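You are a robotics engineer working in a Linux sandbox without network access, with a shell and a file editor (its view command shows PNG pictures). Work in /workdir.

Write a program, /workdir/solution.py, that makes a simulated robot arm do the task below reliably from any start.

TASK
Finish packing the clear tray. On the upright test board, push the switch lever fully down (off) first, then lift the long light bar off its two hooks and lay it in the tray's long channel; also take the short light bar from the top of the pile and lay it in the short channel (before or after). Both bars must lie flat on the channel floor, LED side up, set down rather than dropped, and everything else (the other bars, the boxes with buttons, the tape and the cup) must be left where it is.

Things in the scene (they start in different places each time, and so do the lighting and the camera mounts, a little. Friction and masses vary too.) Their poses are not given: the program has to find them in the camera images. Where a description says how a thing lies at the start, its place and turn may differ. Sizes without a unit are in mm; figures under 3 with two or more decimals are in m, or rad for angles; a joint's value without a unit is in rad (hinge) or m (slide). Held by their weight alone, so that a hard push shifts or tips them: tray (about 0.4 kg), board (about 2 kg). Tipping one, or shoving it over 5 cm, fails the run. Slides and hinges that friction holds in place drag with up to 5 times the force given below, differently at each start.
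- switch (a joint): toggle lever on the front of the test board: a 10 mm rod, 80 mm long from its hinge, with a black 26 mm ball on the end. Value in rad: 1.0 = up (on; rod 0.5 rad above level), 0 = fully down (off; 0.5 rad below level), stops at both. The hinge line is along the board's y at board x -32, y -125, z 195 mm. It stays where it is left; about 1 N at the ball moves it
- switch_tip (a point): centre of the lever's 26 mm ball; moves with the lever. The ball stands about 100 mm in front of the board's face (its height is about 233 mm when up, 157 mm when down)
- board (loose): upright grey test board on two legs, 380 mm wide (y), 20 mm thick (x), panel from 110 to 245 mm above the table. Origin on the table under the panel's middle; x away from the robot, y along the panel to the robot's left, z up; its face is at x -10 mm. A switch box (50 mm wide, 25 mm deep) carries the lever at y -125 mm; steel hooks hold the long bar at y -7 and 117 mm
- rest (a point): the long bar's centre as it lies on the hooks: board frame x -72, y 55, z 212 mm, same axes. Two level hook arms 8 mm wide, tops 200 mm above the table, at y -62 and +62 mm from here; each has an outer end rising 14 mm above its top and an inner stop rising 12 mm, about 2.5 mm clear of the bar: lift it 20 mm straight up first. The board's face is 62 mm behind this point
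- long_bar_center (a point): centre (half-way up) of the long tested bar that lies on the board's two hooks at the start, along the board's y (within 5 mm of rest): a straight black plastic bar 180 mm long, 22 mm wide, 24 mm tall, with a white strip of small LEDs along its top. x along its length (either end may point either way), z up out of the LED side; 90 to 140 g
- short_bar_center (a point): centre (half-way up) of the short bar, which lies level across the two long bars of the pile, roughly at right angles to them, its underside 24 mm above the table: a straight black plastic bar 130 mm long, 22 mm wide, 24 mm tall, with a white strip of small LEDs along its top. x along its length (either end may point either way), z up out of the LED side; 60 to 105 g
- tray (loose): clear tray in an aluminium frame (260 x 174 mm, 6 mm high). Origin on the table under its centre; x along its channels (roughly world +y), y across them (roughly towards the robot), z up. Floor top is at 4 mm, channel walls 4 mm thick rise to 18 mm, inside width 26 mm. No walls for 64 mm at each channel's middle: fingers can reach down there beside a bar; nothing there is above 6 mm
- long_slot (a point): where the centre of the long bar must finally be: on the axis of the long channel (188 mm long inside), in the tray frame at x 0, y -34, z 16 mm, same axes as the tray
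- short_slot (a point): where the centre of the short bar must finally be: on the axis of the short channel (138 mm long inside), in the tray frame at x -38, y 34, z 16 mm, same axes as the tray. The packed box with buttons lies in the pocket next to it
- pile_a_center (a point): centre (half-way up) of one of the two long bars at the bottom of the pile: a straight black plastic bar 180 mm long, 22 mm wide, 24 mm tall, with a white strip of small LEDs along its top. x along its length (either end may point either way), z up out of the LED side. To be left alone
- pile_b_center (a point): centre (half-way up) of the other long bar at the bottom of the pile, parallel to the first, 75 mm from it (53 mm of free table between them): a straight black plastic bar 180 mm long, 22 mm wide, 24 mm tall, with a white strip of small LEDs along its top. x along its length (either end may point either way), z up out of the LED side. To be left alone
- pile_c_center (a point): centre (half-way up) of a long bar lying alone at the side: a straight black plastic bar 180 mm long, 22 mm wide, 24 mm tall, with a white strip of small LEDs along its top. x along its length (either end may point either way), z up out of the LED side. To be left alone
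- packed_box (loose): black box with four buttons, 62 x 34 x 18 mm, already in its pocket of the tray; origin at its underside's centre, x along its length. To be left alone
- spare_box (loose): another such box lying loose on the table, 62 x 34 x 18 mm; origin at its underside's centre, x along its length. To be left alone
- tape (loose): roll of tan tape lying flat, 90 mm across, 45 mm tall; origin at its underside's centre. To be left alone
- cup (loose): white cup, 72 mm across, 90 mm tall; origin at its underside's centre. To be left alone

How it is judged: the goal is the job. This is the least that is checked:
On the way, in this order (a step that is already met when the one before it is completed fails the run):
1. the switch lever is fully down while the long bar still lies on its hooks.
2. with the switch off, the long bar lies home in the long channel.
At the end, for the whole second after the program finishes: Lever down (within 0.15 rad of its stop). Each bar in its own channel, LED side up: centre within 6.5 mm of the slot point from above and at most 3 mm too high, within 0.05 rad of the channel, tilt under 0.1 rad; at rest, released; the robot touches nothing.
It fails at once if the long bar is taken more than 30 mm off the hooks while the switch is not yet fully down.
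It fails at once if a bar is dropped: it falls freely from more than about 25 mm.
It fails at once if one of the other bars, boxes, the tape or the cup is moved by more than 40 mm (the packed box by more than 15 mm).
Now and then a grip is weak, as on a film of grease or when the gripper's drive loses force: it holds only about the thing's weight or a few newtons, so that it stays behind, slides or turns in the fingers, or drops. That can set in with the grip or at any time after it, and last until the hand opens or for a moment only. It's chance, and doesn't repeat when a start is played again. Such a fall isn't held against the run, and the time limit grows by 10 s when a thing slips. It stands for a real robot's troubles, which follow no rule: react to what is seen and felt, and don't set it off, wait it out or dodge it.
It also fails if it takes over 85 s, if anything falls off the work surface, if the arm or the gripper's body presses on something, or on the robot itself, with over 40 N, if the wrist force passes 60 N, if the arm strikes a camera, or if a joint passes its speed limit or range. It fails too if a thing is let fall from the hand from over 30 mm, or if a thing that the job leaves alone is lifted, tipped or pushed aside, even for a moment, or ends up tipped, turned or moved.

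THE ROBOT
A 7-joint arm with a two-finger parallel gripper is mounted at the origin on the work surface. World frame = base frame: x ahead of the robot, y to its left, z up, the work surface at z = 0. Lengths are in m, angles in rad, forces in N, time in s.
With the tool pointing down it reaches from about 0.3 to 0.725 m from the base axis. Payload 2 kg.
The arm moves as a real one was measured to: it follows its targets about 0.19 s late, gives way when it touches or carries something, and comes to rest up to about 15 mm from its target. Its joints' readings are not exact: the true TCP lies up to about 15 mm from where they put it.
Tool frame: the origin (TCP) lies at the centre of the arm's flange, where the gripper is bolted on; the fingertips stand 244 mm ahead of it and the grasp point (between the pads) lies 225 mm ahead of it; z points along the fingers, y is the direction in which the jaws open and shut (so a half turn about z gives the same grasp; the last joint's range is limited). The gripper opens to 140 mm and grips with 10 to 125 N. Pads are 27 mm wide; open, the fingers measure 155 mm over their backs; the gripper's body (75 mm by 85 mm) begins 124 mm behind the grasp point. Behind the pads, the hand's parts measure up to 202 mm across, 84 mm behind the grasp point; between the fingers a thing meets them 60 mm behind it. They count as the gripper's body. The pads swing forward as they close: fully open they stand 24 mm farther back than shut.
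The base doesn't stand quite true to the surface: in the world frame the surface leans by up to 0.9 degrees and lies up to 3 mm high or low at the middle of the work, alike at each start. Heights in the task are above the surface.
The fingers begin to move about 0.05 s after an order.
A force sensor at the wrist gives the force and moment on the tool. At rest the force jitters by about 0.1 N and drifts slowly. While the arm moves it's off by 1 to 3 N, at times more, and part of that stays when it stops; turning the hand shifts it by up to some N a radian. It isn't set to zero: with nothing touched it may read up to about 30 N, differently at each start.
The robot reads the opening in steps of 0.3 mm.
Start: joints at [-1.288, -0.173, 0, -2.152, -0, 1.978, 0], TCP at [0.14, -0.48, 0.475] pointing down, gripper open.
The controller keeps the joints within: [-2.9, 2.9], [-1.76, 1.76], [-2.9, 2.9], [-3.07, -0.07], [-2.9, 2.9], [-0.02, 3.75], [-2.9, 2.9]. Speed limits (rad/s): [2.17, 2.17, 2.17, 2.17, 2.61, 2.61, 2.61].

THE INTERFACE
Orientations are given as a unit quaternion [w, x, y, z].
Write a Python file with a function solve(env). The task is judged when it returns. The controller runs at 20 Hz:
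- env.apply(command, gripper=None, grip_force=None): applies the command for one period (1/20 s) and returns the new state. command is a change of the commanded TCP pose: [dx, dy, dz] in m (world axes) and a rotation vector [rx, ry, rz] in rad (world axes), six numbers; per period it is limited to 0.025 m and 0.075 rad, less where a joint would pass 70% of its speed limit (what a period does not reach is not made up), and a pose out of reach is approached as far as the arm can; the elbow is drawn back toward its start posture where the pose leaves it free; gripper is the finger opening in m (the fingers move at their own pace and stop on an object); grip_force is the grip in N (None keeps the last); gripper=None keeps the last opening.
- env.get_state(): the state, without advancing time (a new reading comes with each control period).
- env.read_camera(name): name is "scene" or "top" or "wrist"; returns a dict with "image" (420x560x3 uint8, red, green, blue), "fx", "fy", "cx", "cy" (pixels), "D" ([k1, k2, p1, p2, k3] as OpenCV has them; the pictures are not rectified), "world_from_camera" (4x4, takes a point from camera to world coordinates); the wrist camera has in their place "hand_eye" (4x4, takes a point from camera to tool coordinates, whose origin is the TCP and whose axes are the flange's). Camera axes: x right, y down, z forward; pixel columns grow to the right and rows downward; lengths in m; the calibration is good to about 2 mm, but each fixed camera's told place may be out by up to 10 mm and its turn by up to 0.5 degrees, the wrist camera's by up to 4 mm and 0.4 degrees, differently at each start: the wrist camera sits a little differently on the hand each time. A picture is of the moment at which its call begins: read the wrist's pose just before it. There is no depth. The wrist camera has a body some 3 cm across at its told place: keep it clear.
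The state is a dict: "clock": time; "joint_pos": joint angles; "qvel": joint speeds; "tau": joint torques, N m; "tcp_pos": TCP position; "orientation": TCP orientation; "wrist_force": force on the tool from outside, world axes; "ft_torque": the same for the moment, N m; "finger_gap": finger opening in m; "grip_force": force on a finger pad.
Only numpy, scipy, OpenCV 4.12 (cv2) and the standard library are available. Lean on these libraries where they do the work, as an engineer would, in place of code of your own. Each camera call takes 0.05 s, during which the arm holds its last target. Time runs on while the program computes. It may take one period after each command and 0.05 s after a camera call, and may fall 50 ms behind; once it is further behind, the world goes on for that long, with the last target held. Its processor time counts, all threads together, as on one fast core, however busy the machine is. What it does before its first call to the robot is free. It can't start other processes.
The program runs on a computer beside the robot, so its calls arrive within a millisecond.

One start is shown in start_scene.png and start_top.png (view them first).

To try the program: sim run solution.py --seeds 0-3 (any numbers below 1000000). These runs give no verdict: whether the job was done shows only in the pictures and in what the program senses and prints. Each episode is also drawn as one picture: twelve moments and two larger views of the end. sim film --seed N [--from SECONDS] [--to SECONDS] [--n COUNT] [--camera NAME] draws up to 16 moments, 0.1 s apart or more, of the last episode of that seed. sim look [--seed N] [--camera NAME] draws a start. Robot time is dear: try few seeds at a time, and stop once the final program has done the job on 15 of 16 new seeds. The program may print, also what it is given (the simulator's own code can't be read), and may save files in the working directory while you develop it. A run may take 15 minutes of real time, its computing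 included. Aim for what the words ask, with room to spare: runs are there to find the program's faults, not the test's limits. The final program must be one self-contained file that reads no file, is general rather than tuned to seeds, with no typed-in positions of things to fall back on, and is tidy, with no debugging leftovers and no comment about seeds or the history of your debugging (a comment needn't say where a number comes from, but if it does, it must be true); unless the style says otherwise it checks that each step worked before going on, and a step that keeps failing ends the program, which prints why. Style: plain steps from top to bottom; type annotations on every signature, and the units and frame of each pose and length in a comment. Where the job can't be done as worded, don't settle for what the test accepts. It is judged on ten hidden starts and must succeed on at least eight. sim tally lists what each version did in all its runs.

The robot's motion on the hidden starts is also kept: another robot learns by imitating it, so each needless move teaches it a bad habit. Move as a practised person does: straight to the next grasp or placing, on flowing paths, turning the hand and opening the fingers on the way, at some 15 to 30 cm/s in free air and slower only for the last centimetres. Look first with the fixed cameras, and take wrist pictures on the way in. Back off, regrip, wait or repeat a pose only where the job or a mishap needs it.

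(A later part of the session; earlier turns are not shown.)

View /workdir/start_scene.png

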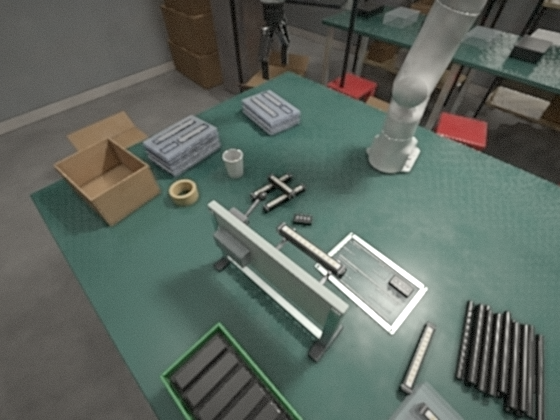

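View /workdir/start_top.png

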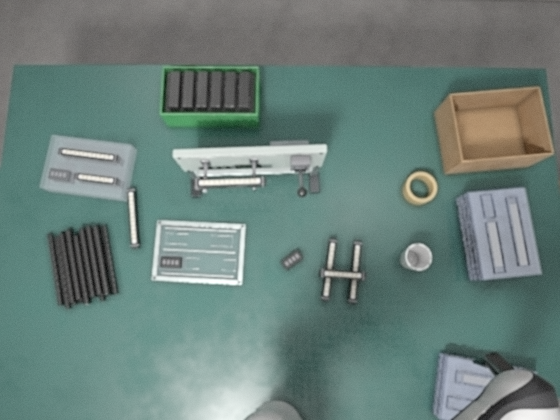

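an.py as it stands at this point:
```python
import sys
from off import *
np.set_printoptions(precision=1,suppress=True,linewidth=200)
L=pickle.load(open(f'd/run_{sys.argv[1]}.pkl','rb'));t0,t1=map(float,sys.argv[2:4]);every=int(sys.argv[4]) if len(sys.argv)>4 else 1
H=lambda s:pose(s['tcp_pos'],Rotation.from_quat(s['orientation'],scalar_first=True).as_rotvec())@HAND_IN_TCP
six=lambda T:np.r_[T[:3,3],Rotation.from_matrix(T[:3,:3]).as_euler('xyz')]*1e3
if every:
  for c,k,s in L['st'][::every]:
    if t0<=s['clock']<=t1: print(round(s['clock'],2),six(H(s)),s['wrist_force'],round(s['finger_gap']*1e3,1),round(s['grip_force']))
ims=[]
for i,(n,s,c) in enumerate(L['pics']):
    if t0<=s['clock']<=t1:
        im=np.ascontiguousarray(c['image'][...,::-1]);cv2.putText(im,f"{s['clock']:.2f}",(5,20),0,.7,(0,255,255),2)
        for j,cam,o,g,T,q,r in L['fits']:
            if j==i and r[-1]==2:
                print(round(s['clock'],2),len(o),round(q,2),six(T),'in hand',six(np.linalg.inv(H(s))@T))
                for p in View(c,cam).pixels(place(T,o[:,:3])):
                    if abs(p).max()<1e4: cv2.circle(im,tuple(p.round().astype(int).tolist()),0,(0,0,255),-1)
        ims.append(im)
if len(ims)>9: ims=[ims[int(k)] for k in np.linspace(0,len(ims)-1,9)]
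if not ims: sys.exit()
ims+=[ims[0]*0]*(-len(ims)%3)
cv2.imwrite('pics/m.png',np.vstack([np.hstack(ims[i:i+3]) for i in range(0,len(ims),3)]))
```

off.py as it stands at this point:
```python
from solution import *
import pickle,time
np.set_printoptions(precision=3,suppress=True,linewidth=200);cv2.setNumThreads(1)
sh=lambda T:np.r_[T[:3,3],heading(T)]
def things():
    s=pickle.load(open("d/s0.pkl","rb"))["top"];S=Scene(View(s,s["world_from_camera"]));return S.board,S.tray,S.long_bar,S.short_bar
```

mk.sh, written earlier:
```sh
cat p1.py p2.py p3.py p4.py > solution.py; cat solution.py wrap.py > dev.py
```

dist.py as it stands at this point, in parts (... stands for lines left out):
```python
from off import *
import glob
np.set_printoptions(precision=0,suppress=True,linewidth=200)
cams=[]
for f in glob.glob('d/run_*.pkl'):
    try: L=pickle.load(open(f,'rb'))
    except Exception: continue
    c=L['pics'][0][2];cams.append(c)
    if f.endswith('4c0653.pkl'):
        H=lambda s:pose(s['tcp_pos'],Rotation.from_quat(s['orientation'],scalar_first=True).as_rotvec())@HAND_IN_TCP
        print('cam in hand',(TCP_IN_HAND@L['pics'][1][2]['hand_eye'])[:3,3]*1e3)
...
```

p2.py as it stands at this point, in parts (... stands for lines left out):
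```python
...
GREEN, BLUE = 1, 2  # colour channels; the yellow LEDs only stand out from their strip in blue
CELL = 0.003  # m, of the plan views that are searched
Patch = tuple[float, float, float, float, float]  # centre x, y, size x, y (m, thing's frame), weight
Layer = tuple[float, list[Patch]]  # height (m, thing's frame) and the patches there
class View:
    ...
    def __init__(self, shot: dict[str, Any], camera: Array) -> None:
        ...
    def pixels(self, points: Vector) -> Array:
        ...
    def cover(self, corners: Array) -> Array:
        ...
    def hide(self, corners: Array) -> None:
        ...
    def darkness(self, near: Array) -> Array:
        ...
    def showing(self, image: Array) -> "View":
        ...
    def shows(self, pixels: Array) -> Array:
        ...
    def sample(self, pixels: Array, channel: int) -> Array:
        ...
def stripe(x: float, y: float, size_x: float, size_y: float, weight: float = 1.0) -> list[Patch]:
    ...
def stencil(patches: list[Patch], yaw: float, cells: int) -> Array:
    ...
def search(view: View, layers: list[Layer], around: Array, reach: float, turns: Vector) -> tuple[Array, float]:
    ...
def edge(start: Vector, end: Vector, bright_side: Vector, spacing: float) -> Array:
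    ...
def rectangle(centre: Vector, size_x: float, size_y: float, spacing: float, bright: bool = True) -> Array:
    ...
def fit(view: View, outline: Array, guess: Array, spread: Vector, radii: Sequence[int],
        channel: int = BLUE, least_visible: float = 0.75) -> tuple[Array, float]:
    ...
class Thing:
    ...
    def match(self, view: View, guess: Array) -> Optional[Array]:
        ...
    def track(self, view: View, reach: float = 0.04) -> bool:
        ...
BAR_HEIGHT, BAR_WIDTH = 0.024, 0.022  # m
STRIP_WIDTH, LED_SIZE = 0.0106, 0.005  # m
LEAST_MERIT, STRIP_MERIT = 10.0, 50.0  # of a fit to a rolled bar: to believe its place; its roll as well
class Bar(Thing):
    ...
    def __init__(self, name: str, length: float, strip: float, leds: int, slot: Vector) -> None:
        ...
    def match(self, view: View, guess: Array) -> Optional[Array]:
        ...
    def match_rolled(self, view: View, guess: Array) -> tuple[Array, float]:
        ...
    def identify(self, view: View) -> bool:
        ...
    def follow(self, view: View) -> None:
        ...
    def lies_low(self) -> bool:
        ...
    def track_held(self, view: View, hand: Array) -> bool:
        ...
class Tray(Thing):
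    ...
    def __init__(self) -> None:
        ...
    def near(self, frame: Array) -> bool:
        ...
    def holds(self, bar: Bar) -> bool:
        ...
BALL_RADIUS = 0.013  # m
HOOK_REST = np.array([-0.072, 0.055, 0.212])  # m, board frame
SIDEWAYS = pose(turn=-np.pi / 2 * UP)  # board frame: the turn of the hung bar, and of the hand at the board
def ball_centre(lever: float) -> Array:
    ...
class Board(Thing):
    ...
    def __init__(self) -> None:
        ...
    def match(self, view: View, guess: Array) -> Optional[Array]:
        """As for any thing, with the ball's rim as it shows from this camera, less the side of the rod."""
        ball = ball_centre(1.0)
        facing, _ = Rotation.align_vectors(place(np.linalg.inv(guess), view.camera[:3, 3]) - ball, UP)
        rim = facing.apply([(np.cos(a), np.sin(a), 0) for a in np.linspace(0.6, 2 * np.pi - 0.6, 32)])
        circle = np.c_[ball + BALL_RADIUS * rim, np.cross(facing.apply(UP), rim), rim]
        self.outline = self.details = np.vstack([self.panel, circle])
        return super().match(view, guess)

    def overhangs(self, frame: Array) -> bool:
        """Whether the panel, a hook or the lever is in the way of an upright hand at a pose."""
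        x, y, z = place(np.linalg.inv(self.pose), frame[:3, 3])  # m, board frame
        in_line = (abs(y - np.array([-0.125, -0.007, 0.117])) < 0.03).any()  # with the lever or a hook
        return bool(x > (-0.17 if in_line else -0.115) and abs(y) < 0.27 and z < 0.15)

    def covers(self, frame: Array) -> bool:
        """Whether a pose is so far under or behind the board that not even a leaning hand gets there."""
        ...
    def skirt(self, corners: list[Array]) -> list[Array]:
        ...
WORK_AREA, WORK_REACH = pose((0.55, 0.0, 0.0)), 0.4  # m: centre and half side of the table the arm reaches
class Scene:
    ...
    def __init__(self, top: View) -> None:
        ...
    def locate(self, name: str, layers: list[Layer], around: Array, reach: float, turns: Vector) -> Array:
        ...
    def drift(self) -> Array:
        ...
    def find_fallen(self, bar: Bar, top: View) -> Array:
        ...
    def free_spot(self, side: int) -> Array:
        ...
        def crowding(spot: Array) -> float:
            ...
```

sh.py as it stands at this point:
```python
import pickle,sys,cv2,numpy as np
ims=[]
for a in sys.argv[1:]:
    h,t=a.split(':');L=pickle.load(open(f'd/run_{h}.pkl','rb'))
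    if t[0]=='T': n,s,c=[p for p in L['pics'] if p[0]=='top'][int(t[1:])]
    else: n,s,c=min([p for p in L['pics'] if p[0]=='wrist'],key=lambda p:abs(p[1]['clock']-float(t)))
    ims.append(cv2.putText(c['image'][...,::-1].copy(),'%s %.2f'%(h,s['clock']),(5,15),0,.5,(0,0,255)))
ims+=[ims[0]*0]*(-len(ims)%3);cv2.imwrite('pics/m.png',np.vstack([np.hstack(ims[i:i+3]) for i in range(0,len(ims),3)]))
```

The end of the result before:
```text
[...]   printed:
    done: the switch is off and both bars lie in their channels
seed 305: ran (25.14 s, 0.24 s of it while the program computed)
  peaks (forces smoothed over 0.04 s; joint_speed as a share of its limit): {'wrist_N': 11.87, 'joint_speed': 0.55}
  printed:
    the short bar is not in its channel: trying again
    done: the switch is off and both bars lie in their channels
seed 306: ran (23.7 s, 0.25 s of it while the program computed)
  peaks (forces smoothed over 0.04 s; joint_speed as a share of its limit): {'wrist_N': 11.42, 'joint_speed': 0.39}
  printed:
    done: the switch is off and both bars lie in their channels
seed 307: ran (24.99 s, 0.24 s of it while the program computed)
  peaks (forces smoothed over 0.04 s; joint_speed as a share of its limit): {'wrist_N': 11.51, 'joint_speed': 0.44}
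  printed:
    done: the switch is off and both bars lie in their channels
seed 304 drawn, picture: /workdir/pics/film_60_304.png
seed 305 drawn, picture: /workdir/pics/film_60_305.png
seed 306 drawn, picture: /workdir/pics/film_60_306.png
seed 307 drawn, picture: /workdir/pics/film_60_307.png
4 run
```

```bash
cd /workdir && sim film --seed 305 --from 19 --to 25 --n 12 --camera wrist; sim run dev.py --seeds 300
```

View /workdir/pics/film_56_300.png

```text
picture: /workdir/pics/part_19_305.png
seed 300: ran (8.18 s, 0.23 s of it while the program computed)
  peaks (forces smoothed over 0.04 s; joint_speed as a share of its limit): {'wrist_N': 26.73, 'joint_speed': 0.42}
  printed:
    stopped: the hand has run into something
    log 0cb79e t 6.8833
seed 300 drawn, picture: /workdir/pics/film_61_300.png
1 run
```

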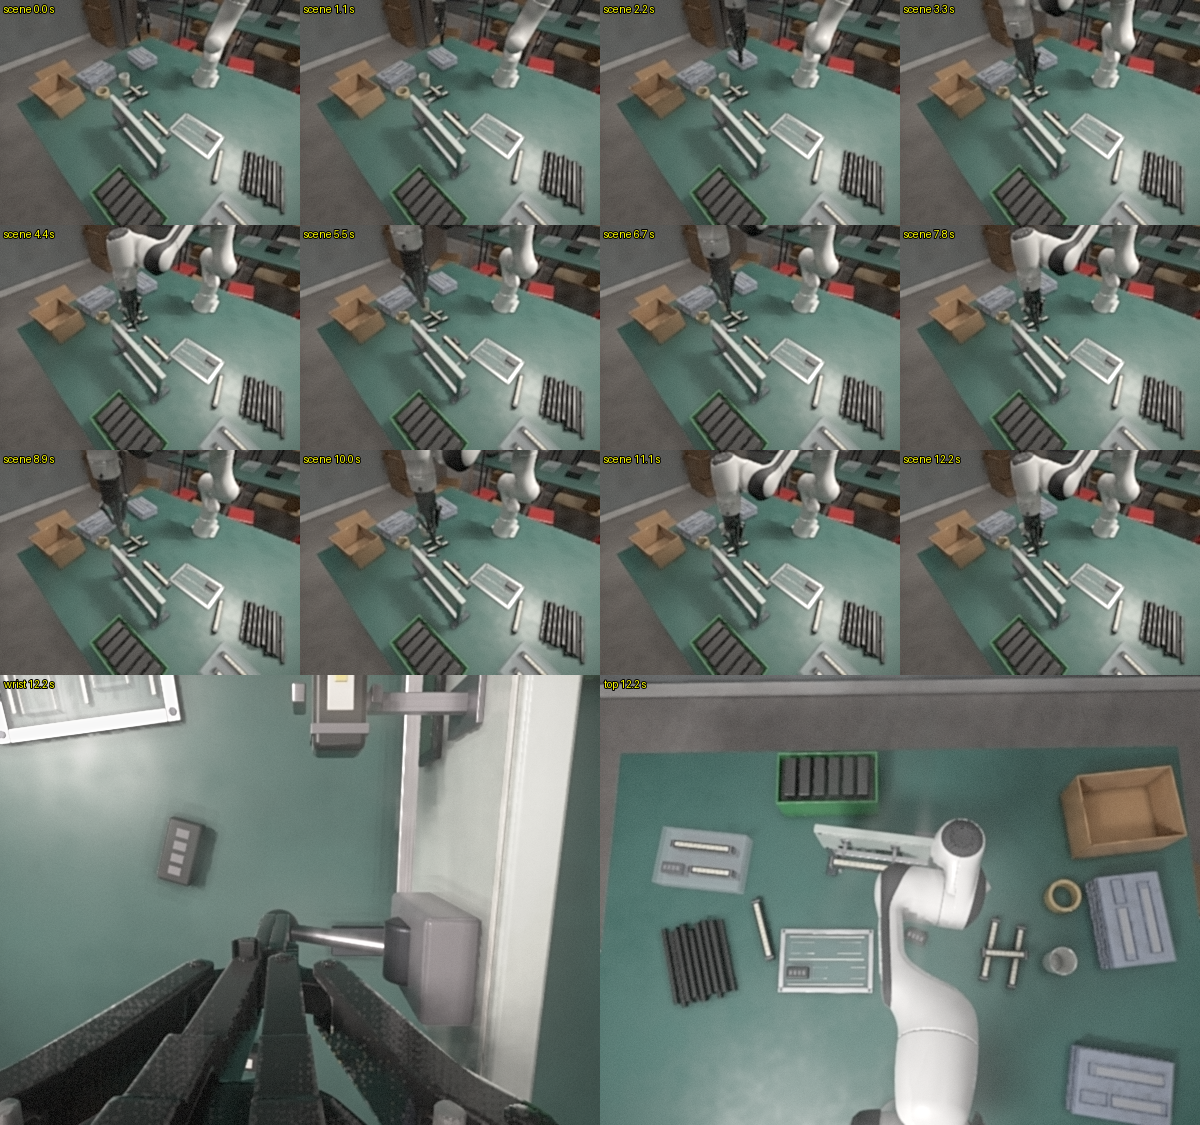

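```bash
cd /workdir && python3 an.py 0cb79e 0 7 0 | head -40; python3 an.py 0cb79e 2.5 5.2 1 | head -60; python3 an.py 0cb79e 0 7 0 >/dev/null
```

View /workdir/pics/m.png

```text
2.13 59 0.53 [ 726.4   -4.3  -22.2    0.    -0.  -228.1] in hand [-244.8  268.1 -326.1    6.6   12.1 1432.1]
2.33 59 0.61 [ 719.     1.6  -20.5    0.     0.  -171.1] in hand [-210.8  213.4 -335.2  -11.6   13.6 1527.1]
2.53 59 0.61 [ 719.9    2.4  -45.9   -0.     0.  -148.7] in hand [-186.4  180.5 -365.    -6.2   12.1 1572.5]
2.73 59 0.61 [ 715.9    0.8  -47.6    0.     0.  -145.9] in hand [-158.1  141.5 -362.2   -4.7   13.4 1586.1]
2.93 59 0.56 [ 711.8   -1.3  -47.6   -0.     0.  -150.4] in hand [-128.5  112.6 -347.   -11.7    3.2 1578.2]
2.93 59 0.54 [ 731.5  -15.3  -42.3   -0.    -0.  -144.8] in hand [-117.9  134.2 -341.6  -11.7    3.2 1583.8]
3.13 59 0.53 [ 710.6   -0.7  -49.9    0.     0.  -148. ] in hand [-114.1  108.8 -327.4  -16.5  -18.6 1573.2]
3.13 59 0.42 [ 729.3   -8.4  -36.9   -0.    -0.  -149. ] in hand [-109.4  128.2 -314.   -16.5  -18.6 1572.2]
5.48 59 0.37 [ 736.3   -7.4  -36.6   -0.     0.  -223.4] in hand [-171.4   77.4 -322.6   -2.3   -3.5 1493.9]
5.48 59 0.54 [ 726.3    3.1  -51.    -0.    -0.  -146. ] in hand [-180.2   66.  -337.    -2.5   -3.3 1571.3]
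5.68 59 0.47 [ 721.8   -4.7  -37.4   -0.     0.  -146.8] in hand [-171.4   56.8 -327.4   -1.8   -0.8 1567.8]
5.68 59 0.56 [ 726.     3.2  -55.4   -0.    -0.  -146.3] in hand [-179.9   59.9 -345.3   -1.8   -0.8 1568.2]
5.88 59 0.44 [ 721.9   -6.3  -39.7    0.     0.  -142.5] in hand [-163.4   58.8 -333.3    1.6    2.6 1561.5]
5.88 59 0.54 [ 726.     4.3  -53.4   -0.    -0.  -143. ] in hand [-174.5   61.5 -346.9    1.6    2.6 1560.9]
6.08 59 0.54 [ 721.9    0.2  -86.8    0.     0.  -169.6] in hand [-149.5   88.  -373.8   -0.8  -21.7 1528.7]
6.08 59 0.56 [ 727.2    6.1  -41.9   -0.    -0.  -145.3] in hand [-156.1   91.6 -328.8   -1.4  -21.6 1553. ]
6.28 59 0.85 [ 718.7    2.6  -89.9    0.     0.  -142.1] in hand [-132.3   97.6 -367.6    3.5  -11.1 1557.4]
2.53 [  508.9  -156.5   315.7    12.1     6.3 -1721.2] [-18.1  -0.2   2.7] 0.0 0
2.63 [  527.5  -145.3   315.5    14.6     2.6 -1729.8] [-18.3   1.1   1.7] 0.0 0
2.68 [  537.   -139.1   314.1    14.6     3.5 -1731.9] [-18.5   0.9   0.9] 0.0 0
2.73 [  545.8  -133.5   312.     13.3     4.9 -1731.9] [-17.6   0.8   0.4] 0.0 0
2.83 [  563.7  -123.6   305.8     9.6     6.8 -1730.7] [-16.4   0.5   1.6] 0.0 0
2.88 [  572.   -118.7   301.9     6.9     9.2 -1729.9] [-17.    1.7   1. ] 0.0 0
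2.93 [  578.8  -114.4   297.6     3.1    11.7 -1728.6] [-17.5   2.2   2.5] 0.0 0
3.03 [  587.   -107.5   287.5    -8.9    14.9 -1724.2] [-18.5   1.7   1.7] 0.0 0
3.08 [  589.1  -105.    282.4   -15.7    15.7 -1722.4] [-19.1   2.1   0.8] 0.0 0
3.13 [  591.2  -103.4   277.6   -18.6    16.4 -1721.2] [-19.7   1.    2. ] 0.0 0
3.23 [  596.9  -103.4   267.6   -11.5    17.7 -1720.3] [-18.8   2.3   2.2] 0.0 0
3.28 [  598.5  -104.    261.7    -8.9    17.7 -1720.6] [-19.2   2.1   1.6] 0.0 0
3.33 [  599.2  -104.7   255.3    -7.4    17.6 -1721.6] [-19.2   1.6   1.8] 0.0 0
3.38 [  598.8  -105.4   248.     -7.7    16.9 -1722.6] [-18.    0.8   2.2] 0.0 0
3.43 [  598.3  -105.9   239.8    -7.9    15.9 -1723.3] [-19.3   1.6   3.3] 0.0 1
3.48 [  595.5  -105.8   231.4   -14.2    15.  -1723.6] [-21.8   3.1   5.9] 0.0 2
3.53 [  592.9  -105.4   224.2   -19.7    14.  -1723.4] [-21.9   2.9   6.4] 0.0 2
3.58 [  591.2  -105.1   218.    -22.5    12.9 -1723.1] [-22.4   1.2   6.3] 0.0 2
3.63 [  590.6  -105.    212.4   -22.1    11.8 -1722.9] [-23.6   2.5   6.5] 0.0 2
3.68 [  591.   -105.1   207.    -18.5    10.9 -1723. ] [-22.    2.7   6. ] 0.0 2
3.73 [  591.5  -105.3   201.7   -14.4    10.1 -1723. ] [-22.3   1.9   4.6] 0.0 2
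3.78 [  591.5  -105.3   196.4   -11.6     9.3 -1722.9] [-21.4   2.    4.9] 0.0 2
3.83 [  591.7  -105.2   191.5    -8.4     8.5 -1722.7] [-20.    2.6   3.6] 0.0 2
3.88 [  592.1  -105.2   187.1    -4.4     7.7 -1722.4] [-19.1   2.1   4.6] 0.0 2
3.93 [  592.7  -105.3   183.2    -0.1     6.9 -1722.3] [-19.2   1.9   5.8] 0.0 2
3.98 [  593.4  -105.4   179.6     4.4     6.1 -1722. ] [-18.9   2.6   5.7] 0.0 2
4.03 [  594.2  -105.4   176.3     9.1     5.4 -1721.8] [-17.7   2.7   6.7] 0.0 2
4.08 [  595.   -105.5   173.2    13.7     4.6 -1721.5] [-16.6   2.2   6.4] 0.0 2
4.13 [  595.9  -105.6   170.6    18.      4.  -1721.3] [-20.7   2.7  22.6] 0.0 13
4.18 [  596.   -105.7   170.9    18.9     2.6 -1721.1] [-19.7   3.2  14.9] -0.0 6
4.23 [  595.9  -105.6   170.7    18.4     1.4 -1720.6] [-19.9   2.9  19.4] -0.0 9
4.28 [  595.9  -105.7   170.6    18.4     0.3 -1720.5] [-20.2   3.4  20.7] -0.0 9
4.33 [  595.9  -105.7   170.5    18.2    -0.8 -1720.2] [-20.3   3.8  23.2] -0.0 11
4.38 [  595.9  -105.8   170.5    18.3    -1.8 -1720. ] [-20.2   4.4  22.4] -0.0 10
4.43 [  595.9  -105.8   170.5    18.3    -2.9 -1719.6] [-20.6   4.2  22.9] -0.0 11
4.48 [  595.9  -105.9   170.6    18.4    -3.9 -1718.6] [-20.    4.7  20.5] -0.0 9
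4.53 [  596.   -105.9   170.9    18.8    -4.9 -1716.9] [-19.4   4.9  16.2] -0.0 7
4.58 [  596.1  -106.    171.2    19.2    -5.8 -1714.7] [-19.7   5.5  12.2] -0.0 5
4.63 [  595.9  -106.2   171.9    17.8    -5.9 -1712.9] [-17.    4.7   3.9] 0.0 1
4.68 [  593.8  -107.7   173.     10.9    -7.3 -1712.3] [-18.5   2.4   0.4] 0.0 0
4.73 [  590.6  -111.1   176.2    -0.2    -9.  -1713.3] [-19.5   2.6  -1.9] 0.0 0
4.78 [  588.8  -115.6   183.5    -9.4   -10.9 -1715.1] [-21.    2.4  -2.2] 0.0 0
4.83 [  589.4  -120.9   195.3   -13.3   -12.9 -1717. ] [-19.3   2.1  -0.7] 0.0 0
4.88 [  592.5  -126.4   210.9   -10.6   -14.7 -1718.6] [-18.4   1.1   0.2] 0.0 0
4.93 [  596.9  -131.3   229.     -3.2   -15.7 -1719.5] [-18.2   0.5   2.9] 0.0 0
4.98 [  601.3  -135.6   247.3     5.7   -16.2 -1719.7] [-19.    2.1   4. ] 0.0 0
5.03 [  604.7  -139.4   264.1    13.    -16.5 -1719.3] [-19.8   1.4   4.3] 0.0 0
5.08 [  607.4  -142.8   277.8    17.3   -16.8 -1718.5] [-19.3   0.9   4.8] 0.0 0
5.13 [  609.8  -146.1   287.4    18.2   -16.2 -1717.8] [-18.3   1.    4.7] 0.0 0
5.18 [  612.6  -149.3   293.1    16.4   -14.3 -1717.2] [-19.2   0.3   4.1] 0.0 0
2.53 59 0.61 [ 719.9    2.4  -45.9   -0.     0.  -148.7] in hand [-186.4  180.5 -365.    -6.2   12.1 1572.5]
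2.73 59 0.61 [ 715.9    0.8  -47.6    0.     0.  -145.9] in hand [-158.1  141.5 -362.2   -4.7   13.4 1586.1]
2.93 59 0.56 [ 711.8   -1.3  -47.6   -0.     0.  -150.4] in hand [-128.5  112.6 -347.   -11.7    3.2 1578.2]
2.93 59 0.54 [ 731.5  -15.3  -42.3   -0.    -0.  -144.8] in hand [-117.9  134.2 -341.6  -11.7    3.2 1583.8]
3.13 59 0.53 [ 710.6   -0.7  -49.9    0.     0.  -148. ] in hand [-114.1  108.8 -327.4  -16.5  -18.6 1573.2]
3.13 59 0.42 [ 729.3   -8.4  -36.9   -0.    -0.  -149. ] in hand [-109.4  128.2 -314.   -16.5  -18.6 1572.2]
```

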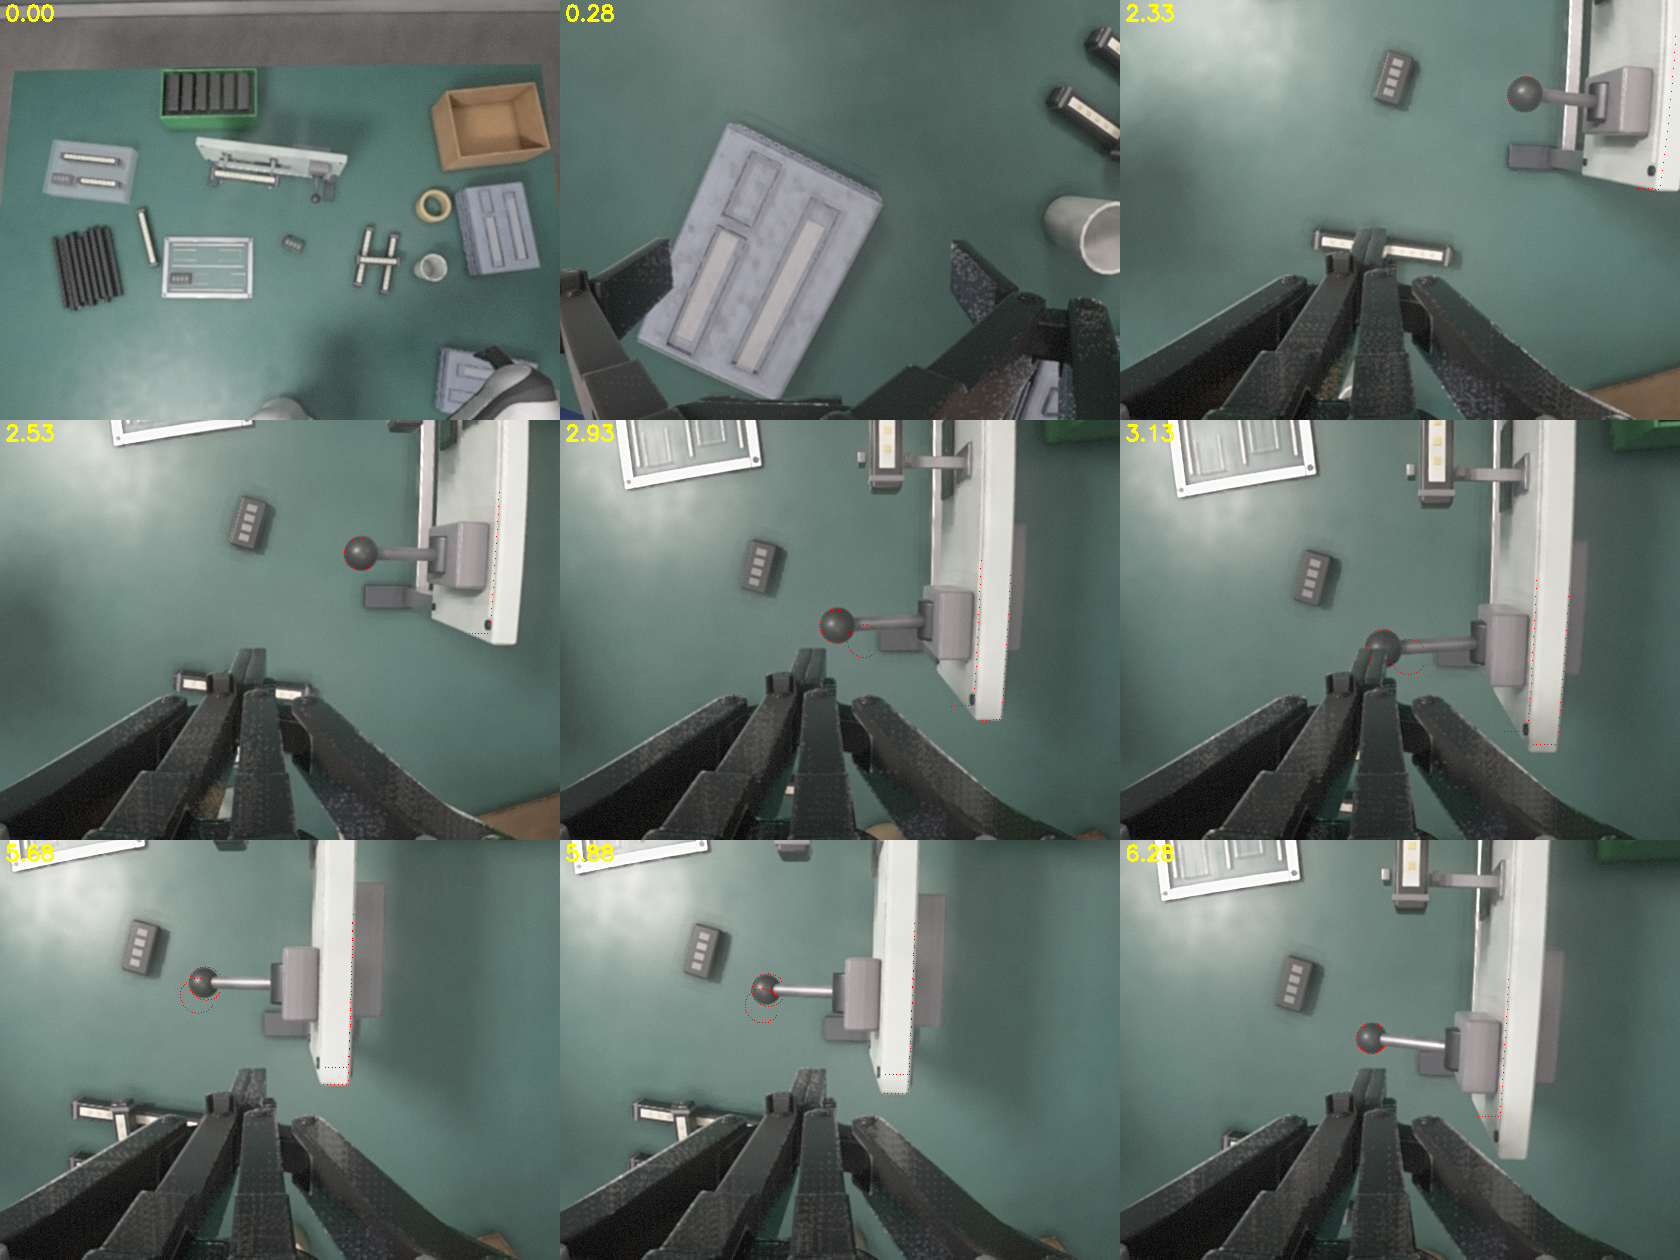

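```bash
cd /workdir && cat > bt.py <<'E'
from off import *
import glob
np.set_printoptions(precision=0,suppress=True,linewidth=250)
H=lambda s:pose(s['tcp_pos'],Rotation.from_quat(s['orientation'],scalar_first=True).as_rotvec())@HAND_IN_TCP
rng=np.random.default_rng(0)
for f in sorted(glob.glob('d/run_*.pkl')):
    try: L=pickle.load(open(f,'rb'))
    except Exception: continue
    c=L['pics'][0][2];S=Scene(View(c,c['world_from_camera']));F=[x for x in L['fits'] if x[0]==2]
    if not F: continue
    cam=np.linalg.inv(H(L['pics'][2][1]))@F[0][1];V=[]
    for n,s,c in L['pics'][2:]:
        if s['clock']>4.2: break
        v=View(c,H(s)@cam)
        for p in gripper_parts(s['finger_gap']): v.hide(place(H(s),p))
        V.append(v)
    b=S.board;P=b.pose;o=[]
    for v in V:
        ok=b.track(v);t=[1e-5]*6
        o.append('%s z%3.0f v%.1f p%.1f b%.1f'%('+' if ok else '-',b.pose[2,3]*1e3,v.shows(v.pixels(place(b.pose,b.panel[:,:3]))).mean(),fit(v,b.panel,b.pose,t,(2,),GREEN)[1],fit(v,b.details[len(b.panel):],b.pose,t,(2,),GREEN)[1] if len(b.details)>len(b.panel) else 0))
    R=b.pose;E=[]
    for k in range(12):
        b.pose,b.seen=moved(P,np.r_[rng.normal(0,.007,3),0,0,rng.normal(0,.02)]),False
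        n=sum(b.track(v) for v in V);E.append((np.linalg.norm(place(b.pose,ball_centre(1))-place(R,ball_centre(1)))*1e3,n))
    E=np.array(E);print(f[6:12],' | '.join(o),' maxerr %.1f minhits %d'%(E[:,0].max(),E[:,1].min()))
E
python3 bt.py
python3 - <<'E'
s=open('p2.py').read()
a=s.index('''        """As for any thing, with the ball's rim''');b=s.index("    def overhangs(")
s=s[:a]+'''        """As for any thing, with the ball's rim as it shows from this camera, less the side of the rod.

        Only the ball and the panel together give the height, so each must fit, and at about table level.
        """
        ball = ball_centre(1.0)
        facing, _ = Rotation.align_vectors(place(np.linalg.inv(guess), view.camera[:3, 3]) - ball, UP)
        rim = facing.apply([(np.cos(a), np.sin(a), 0) for a in np.linspace(0.6, 2 * np.pi - 0.6, 32)])
        circle = np.c_[ball + BALL_RADIUS * rim, np.cross(facing.apply(UP), rim), rim]
        self.outline = self.details = np.vstack([self.panel, circle])
        found = super().match(view, guess)
        if found is None or abs(found[2, 3]) > 0.028:
            return None
        shares = [fit(view, part, found, [1e-5] * 6, (2,), GREEN, 1.0)[1] for part in (self.panel, circle)]
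        return found if shares[0] > 0.6 and shares[1] > 0.4 else None

'''+s[b:]
open('p2.py','w').write(s)
E
sh mk.sh; echo; python3 bt.py
```

View /workdir/pics/part_19_305.png

```text
0cb79e - z  0 v0.0 p0.0 b0.0 | + z-21 v0.9 p0.2 b1.0 | + z-46 v1.0 p0.7 b0.5 | + z-48 v1.0 p0.7 b0.5 | - z-48 v1.0 p0.0 b0.2 | - z-48 v0.7 p0.2 b0.2  maxerr 0.0 minhits 3
34ae43 - z  0 v0.0 p0.0 b0.1 | - z  0 v0.4 p0.0 b0.0 | - z  0 v1.0 p0.0 b0.1 | - z  0 v1.0 p0.0 b0.1 | + z -1 v1.0 p1.0 b0.6 | - z -1 v0.7 p0.9 b0.3  maxerr 18.3 minhits 0
4c0653 - z  0 v0.0 p0.0 b0.1 | + z-12 v0.2 p0.2 b1.0 | + z  9 v1.0 p1.0 b0.5 | + z  7 v1.0 p1.0 b0.5 | + z  5 v1.0 p1.0 b0.4 | - z  5 v0.7 p0.9 b0.5  maxerr 0.0 minhits 4
5b344a - z  0 v0.0 p0.0 b0.1 | - z  0 v0.2 p0.0 b0.0 | + z  3 v1.0 p1.0 b0.6 | + z  1 v0.9 p0.8 b0.7 | - z  1 v0.7 p0.7 b0.4  maxerr 0.0 minhits 2
7b73e1 - z  0 v0.0 p0.0 b0.0 | - z  0 v0.0 p0.0 b0.0 | - z  0 v0.0 p0.0 b0.0 | - z  0 v0.0 p0.0 b0.0 | - z  0 v0.0 p0.0 b0.0 | - z  0 v0.0 p0.0 b0.0  maxerr 27.2 minhits 0
82fab2 - z  0 v0.0 p0.0 b0.1 | - z  0 v0.2 p0.0 b0.1 | + z  7 v1.0 p1.0 b0.5 | + z  6 v1.0 p1.0 b0.5 | + z  5 v1.0 p1.0 b0.5 | - z  5 v0.7 p1.0 b0.7  maxerr 0.0 minhits 3
902816 - z  0 v0.0 p0.0 b0.1 | - z  0 v0.0 p0.0 b0.1 | - z  0 v1.0 p0.0 b0.2 | - z  0 v1.0 p0.0 b0.0 | + z  3 v1.0 p1.0 b0.3 | + z  2 v0.9 p1.0 b0.5  maxerr 17.6 minhits 0
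a00f04 - z  0 v0.0 p0.0 b0.2 | - z  0 v0.1 p0.0 b0.1 | + z  4 v1.0 p1.0 b0.6 | + z  4 v0.8 p1.0 b0.6 | - z  4 v0.7 p0.9 b0.5  maxerr 0.0 minhits 2
ac42bd - z  0 v0.0 p0.0 b0.1 | - z  0 v0.0 p0.0 b0.1 | + z  2 v1.0 p1.0 b0.6 | + z  1 v1.0 p1.0 b0.6 | + z -0 v0.9 p0.9 b0.8 | + z  0 v0.7 p0.9 b0.7  maxerr 0.0 minhits 4
c45420 - z  0 v0.0 p0.0 b0.1 | - z  0 v0.2 p0.0 b0.0 | + z  9 v1.0 p1.0 b0.4 | + z  7 v1.0 p1.0 b0.4 | + z  6 v1.0 p1.0 b0.4 | - z  6 v0.7 p0.7 b0.6  maxerr 0.1 minhits 1
c8adea - z  0 v0.0 p0.0 b0.1 | - z  0 v0.1 p0.0 b0.1 | + z  9 v1.0 p0.9 b0.4 | + z  8 v1.0 p0.9 b0.4 | + z  6 v1.0 p0.9 b0.4 | - z  6 v0.8 p0.0 b0.4  maxerr 0.1 minhits 3
c95884 - z  0 v0.0 p0.0 b0.1 | - z  0 v0.0 p0.0 b0.1 | + z 10 v1.0 p1.0 b0.5 | + z  8 v1.0 p1.0 b0.4 | + z  6 v1.0 p1.0 b0.5 | - z  6 v0.7 p0.8 b0.6  maxerr 0.0 minhits 3
e759e1 - z  0 v0.0 p0.0 b0.2 | - z  0 v0.1 p0.0 b0.1 | + z  9 v1.0 p1.0 b0.4 | + z  8 v1.0 p1.0 b0.5 | + z  7 v1.0 p1.0 b0.5 | - z  7 v0.7 p0.9 b0.4  maxerr 0.0 minhits 2
f4ea8f - z  0 v0.0 p0.0 b0.1 | - z  0 v0.0 p0.0 b0.3 | + z  3 v1.0 p1.0 b0.7 | + z  2 v1.0 p1.0 b0.7 | + z  1 v1.0 p1.0 b0.7 | + z  1 v0.7 p0.9 b0.7  maxerr 0.0 minhits 4
fb9d56 - z  0 v0.0 p0.0 b0.1 | - z  0 v0.7 p0.6 b0.1 | + z 11 v1.0 p1.0 b0.5 | + z  8 v1.0 p1.0 b0.3 | + z  6 v1.0 p1.0 b0.5 | - z  6 v0.7 p1.0 b0.6  maxerr 0.2 minhits 2
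fc7266 - z  0 v0.0 p0.0 b0.1 | - z  0 v0.1 p0.0 b0.1 | + z  9 v1.0 p1.0 b0.5 | + z  7 v1.0 p1.0 b0.5 | + z  6 v1.0 p1.0 b0.5 | - z  6 v0.7 p0.9 b0.4  maxerr 0.0 minhits 3

0cb79e - z  0 v0.0 p0.0 b0.0 | - z  0 v0.7 p0.0 b0.0 | + z 10 v1.0 p1.0 b0.4 | + z  7 v1.0 p1.0 b0.5 | + z  5 v1.0 p1.0 b0.5 | - z  5 v0.7 p0.9 b0.3  maxerr 0.0 minhits 3
34ae43 - z  0 v0.0 p0.0 b0.1 | - z  0 v0.4 p0.0 b0.0 | - z  0 v1.0 p0.0 b0.1 | - z  0 v1.0 p0.0 b0.1 | + z -1 v1.0 p1.0 b0.6 | - z -1 v0.7 p0.9 b0.3  maxerr 18.3 minhits 0
4c0653 - z  0 v0.0 p0.0 b0.1 | - z  0 v0.3 p0.0 b0.0 | + z  9 v1.0 p1.0 b0.5 | + z  7 v1.0 p1.0 b0.5 | + z  5 v1.0 p1.0 b0.4 | - z  5 v0.7 p0.9 b0.5  maxerr 0.0 minhits 3
5b344a - z  0 v0.0 p0.0 b0.1 | - z  0 v0.2 p0.0 b0.0 | + z  3 v1.0 p1.0 b0.6 | + z  1 v0.9 p0.8 b0.7 | - z  1 v0.7 p0.7 b0.4  maxerr 0.0 minhits 2
7b73e1 - z  0 v0.0 p0.0 b0.0 | - z  0 v0.0 p0.0 b0.0 | - z  0 v0.0 p0.0 b0.0 | - z  0 v0.0 p0.0 b0.0 | - z  0 v0.0 p0.0 b0.0 | - z  0 v0.0 p0.0 b0.0  maxerr 27.2 minhits 0
82fab2 - z  0 v0.0 p0.0 b0.1 | - z  0 v0.2 p0.0 b0.1 | + z  7 v1.0 p1.0 b0.5 | + z  6 v1.0 p1.0 b0.5 | + z  5 v1.0 p1.0 b0.5 | - z  5 v0.7 p1.0 b0.7  maxerr 0.0 minhits 3
902816 - z  0 v0.0 p0.0 b0.1 | - z  0 v0.0 p0.0 b0.1 | - z  0 v1.0 p0.0 b0.2 | - z  0 v1.0 p0.0 b0.0 | - z  0 v1.0 p0.0 b0.2 | + z  2 v0.9 p1.0 b0.5  maxerr 17.5 minhits 0
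a00f04 - z  0 v0.0 p0.0 b0.2 | - z  0 v0.1 p0.0 b0.1 | + z  4 v1.0 p1.0 b0.6 | + z  4 v0.8 p1.0 b0.6 | - z  4 v0.7 p0.9 b0.5  maxerr 0.0 minhits 2
ac42bd - z  0 v0.0 p0.0 b0.1 | - z  0 v0.0 p0.0 b0.1 | + z  2 v1.0 p1.0 b0.6 | + z  1 v1.0 p1.0 b0.6 | + z -0 v0.9 p0.9 b0.8 | + z  0 v0.7 p0.9 b0.7  maxerr 0.0 minhits 4
c45420 - z  0 v0.0 p0.0 b0.1 | - z  0 v0.2 p0.0 b0.0 | - z  0 v1.0 p0.1 b0.0 | + z  7 v1.0 p1.0 b0.4 | + z  6 v1.0 p1.0 b0.4 | - z  6 v0.7 p0.7 b0.5  maxerr 0.0 minhits 1
c8adea - z  0 v0.0 p0.0 b0.1 | - z  0 v0.1 p0.0 b0.1 | + z  9 v1.0 p0.9 b0.4 | - z  9 v1.0 p0.0 b0.2 | + z  6 v1.0 p0.9 b0.4 | - z  6 v0.8 p0.0 b0.4  maxerr 0.2 minhits 2
c95884 - z  0 v0.0 p0.0 b0.1 | - z  0 v0.0 p0.0 b0.1 | + z 10 v1.0 p1.0 b0.5 | + z  8 v1.0 p1.0 b0.4 | + z  6 v1.0 p1.0 b0.5 | - z  6 v0.7 p0.8 b0.6  maxerr 0.0 minhits 3
e759e1 - z  0 v0.0 p0.0 b0.2 | - z  0 v0.1 p0.0 b0.1 | + z  9 v1.0 p1.0 b0.4 | + z  8 v1.0 p1.0 b0.5 | + z  7 v1.0 p1.0 b0.5 | - z  7 v0.7 p0.9 b0.4  maxerr 0.0 minhits 2
f4ea8f - z  0 v0.0 p0.0 b0.1 | - z  0 v0.0 p0.0 b0.3 | + z  3 v1.0 p1.0 b0.7 | + z  2 v1.0 p1.0 b0.7 | + z  1 v1.0 p1.0 b0.7 | + z  1 v0.7 p0.9 b0.7  maxerr 0.0 minhits 4
fb9d56 - z  0 v0.0 p0.0 b0.1 | - z  0 v0.7 p0.6 b0.1 | + z 11 v1.0 p1.0 b0.5 | - z 11 v1.0 p0.0 b0.2 | + z  6 v1.0 p1.0 b0.4 | - z  6 v0.7 p1.0 b0.6  maxerr 0.3 minhits 2
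fc7266 - z  0 v0.0 p0.0 b0.1 | - z  0 v0.1 p0.0 b0.1 | + z  9 v1.0 p1.0 b0.5 | + z  7 v1.0 p1.0 b0.5 | + z  6 v1.0 p1.0 b0.5 | - z  6 v0.7 p0.9 b0.4  maxerr 0.0 minhits 3
```

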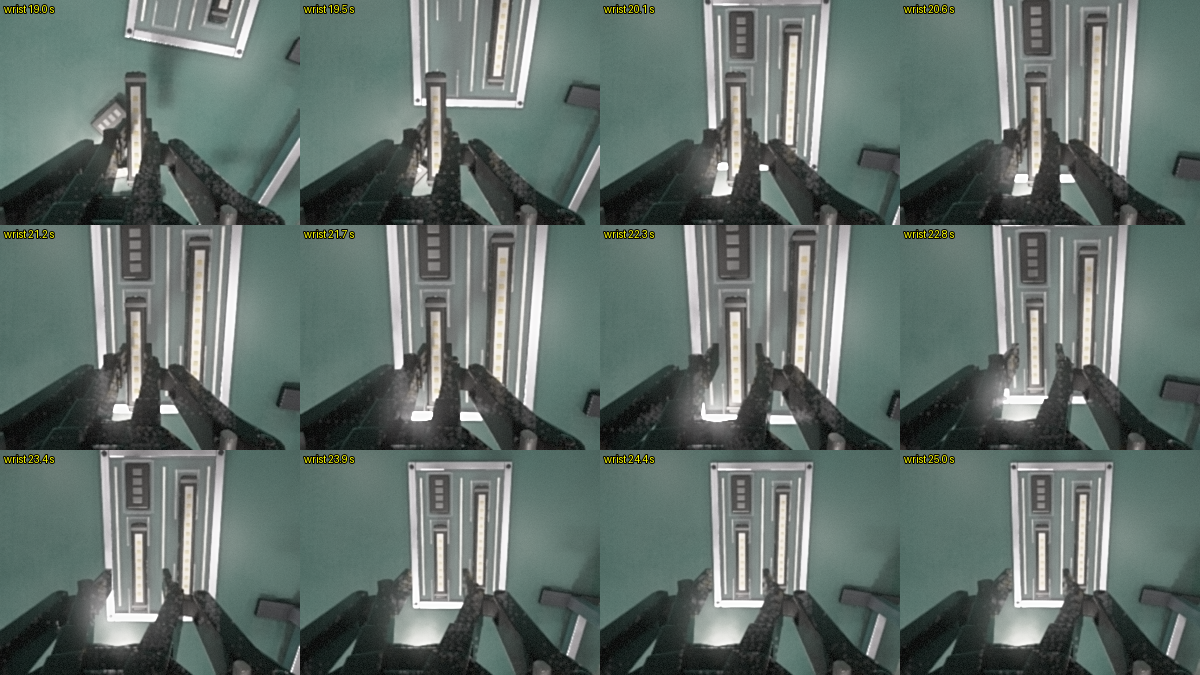

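```bash
cd /workdir && cat > bz.py <<'E'
from off import *
H=lambda s:pose(s['tcp_pos'],Rotation.from_quat(s['orientation'],scalar_first=True).as_rotvec())@HAND_IN_TCP
rows=[]
for h in ['34ae43','902816','c8adea','0cb79e']:
    L=pickle.load(open(f'd/run_{h}.pkl','rb'));c=L['pics'][0][2];S=Scene(View(c,c['world_from_camera']));F=[x for x in L['fits'] if x[0]==2]
    cam=np.linalg.inv(H(L['pics'][2][1]))@F[0][1];b=S.board;row=[]
    for n,s,c in L['pics'][4:8]:
        v=View(c,H(s)@cam)
        for p in gripper_parts(s['finger_gap']): v.hide(place(H(s),p))
        g=search(v,b.layers,b.pose,.04,np.linspace(-.16,.16,9))[0];b.match(v,g);r=fit(v,b.outline,g,b.spread,(12,6,4),GREEN)[0];r,q=fit(v,b.outline,r,b.spread,(3,2),GREEN,1.)
        ok=b.track(v);im=cv2.resize(c['image'][...,::-1],None,fx=2,fy=2,interpolation=cv2.INTER_CUBIC)
        for T,col in((g,(255,0,0)),(r,(0,0,255))):
            for p in v.pixels(place(T,b.details[:,:3]))*2+.5: cv2.circle(im,tuple(p.round().astype(int).tolist()),1,col,-1)
        row.append(cv2.putText(im[130:700,450:].copy(),'%s %.2f z%.0f'%(ok,q,r[2,3]*1e3),(5,20),0,.7,(0,255,255),2))
    rows.append(np.hstack(row))
cv2.imwrite('pics/m.png',cv2.resize(np.vstack(rows),None,fx=.75,fy=.75,interpolation=cv2.INTER_AREA))
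E
python3 bz.py
```

View /workdir/pics/m.png

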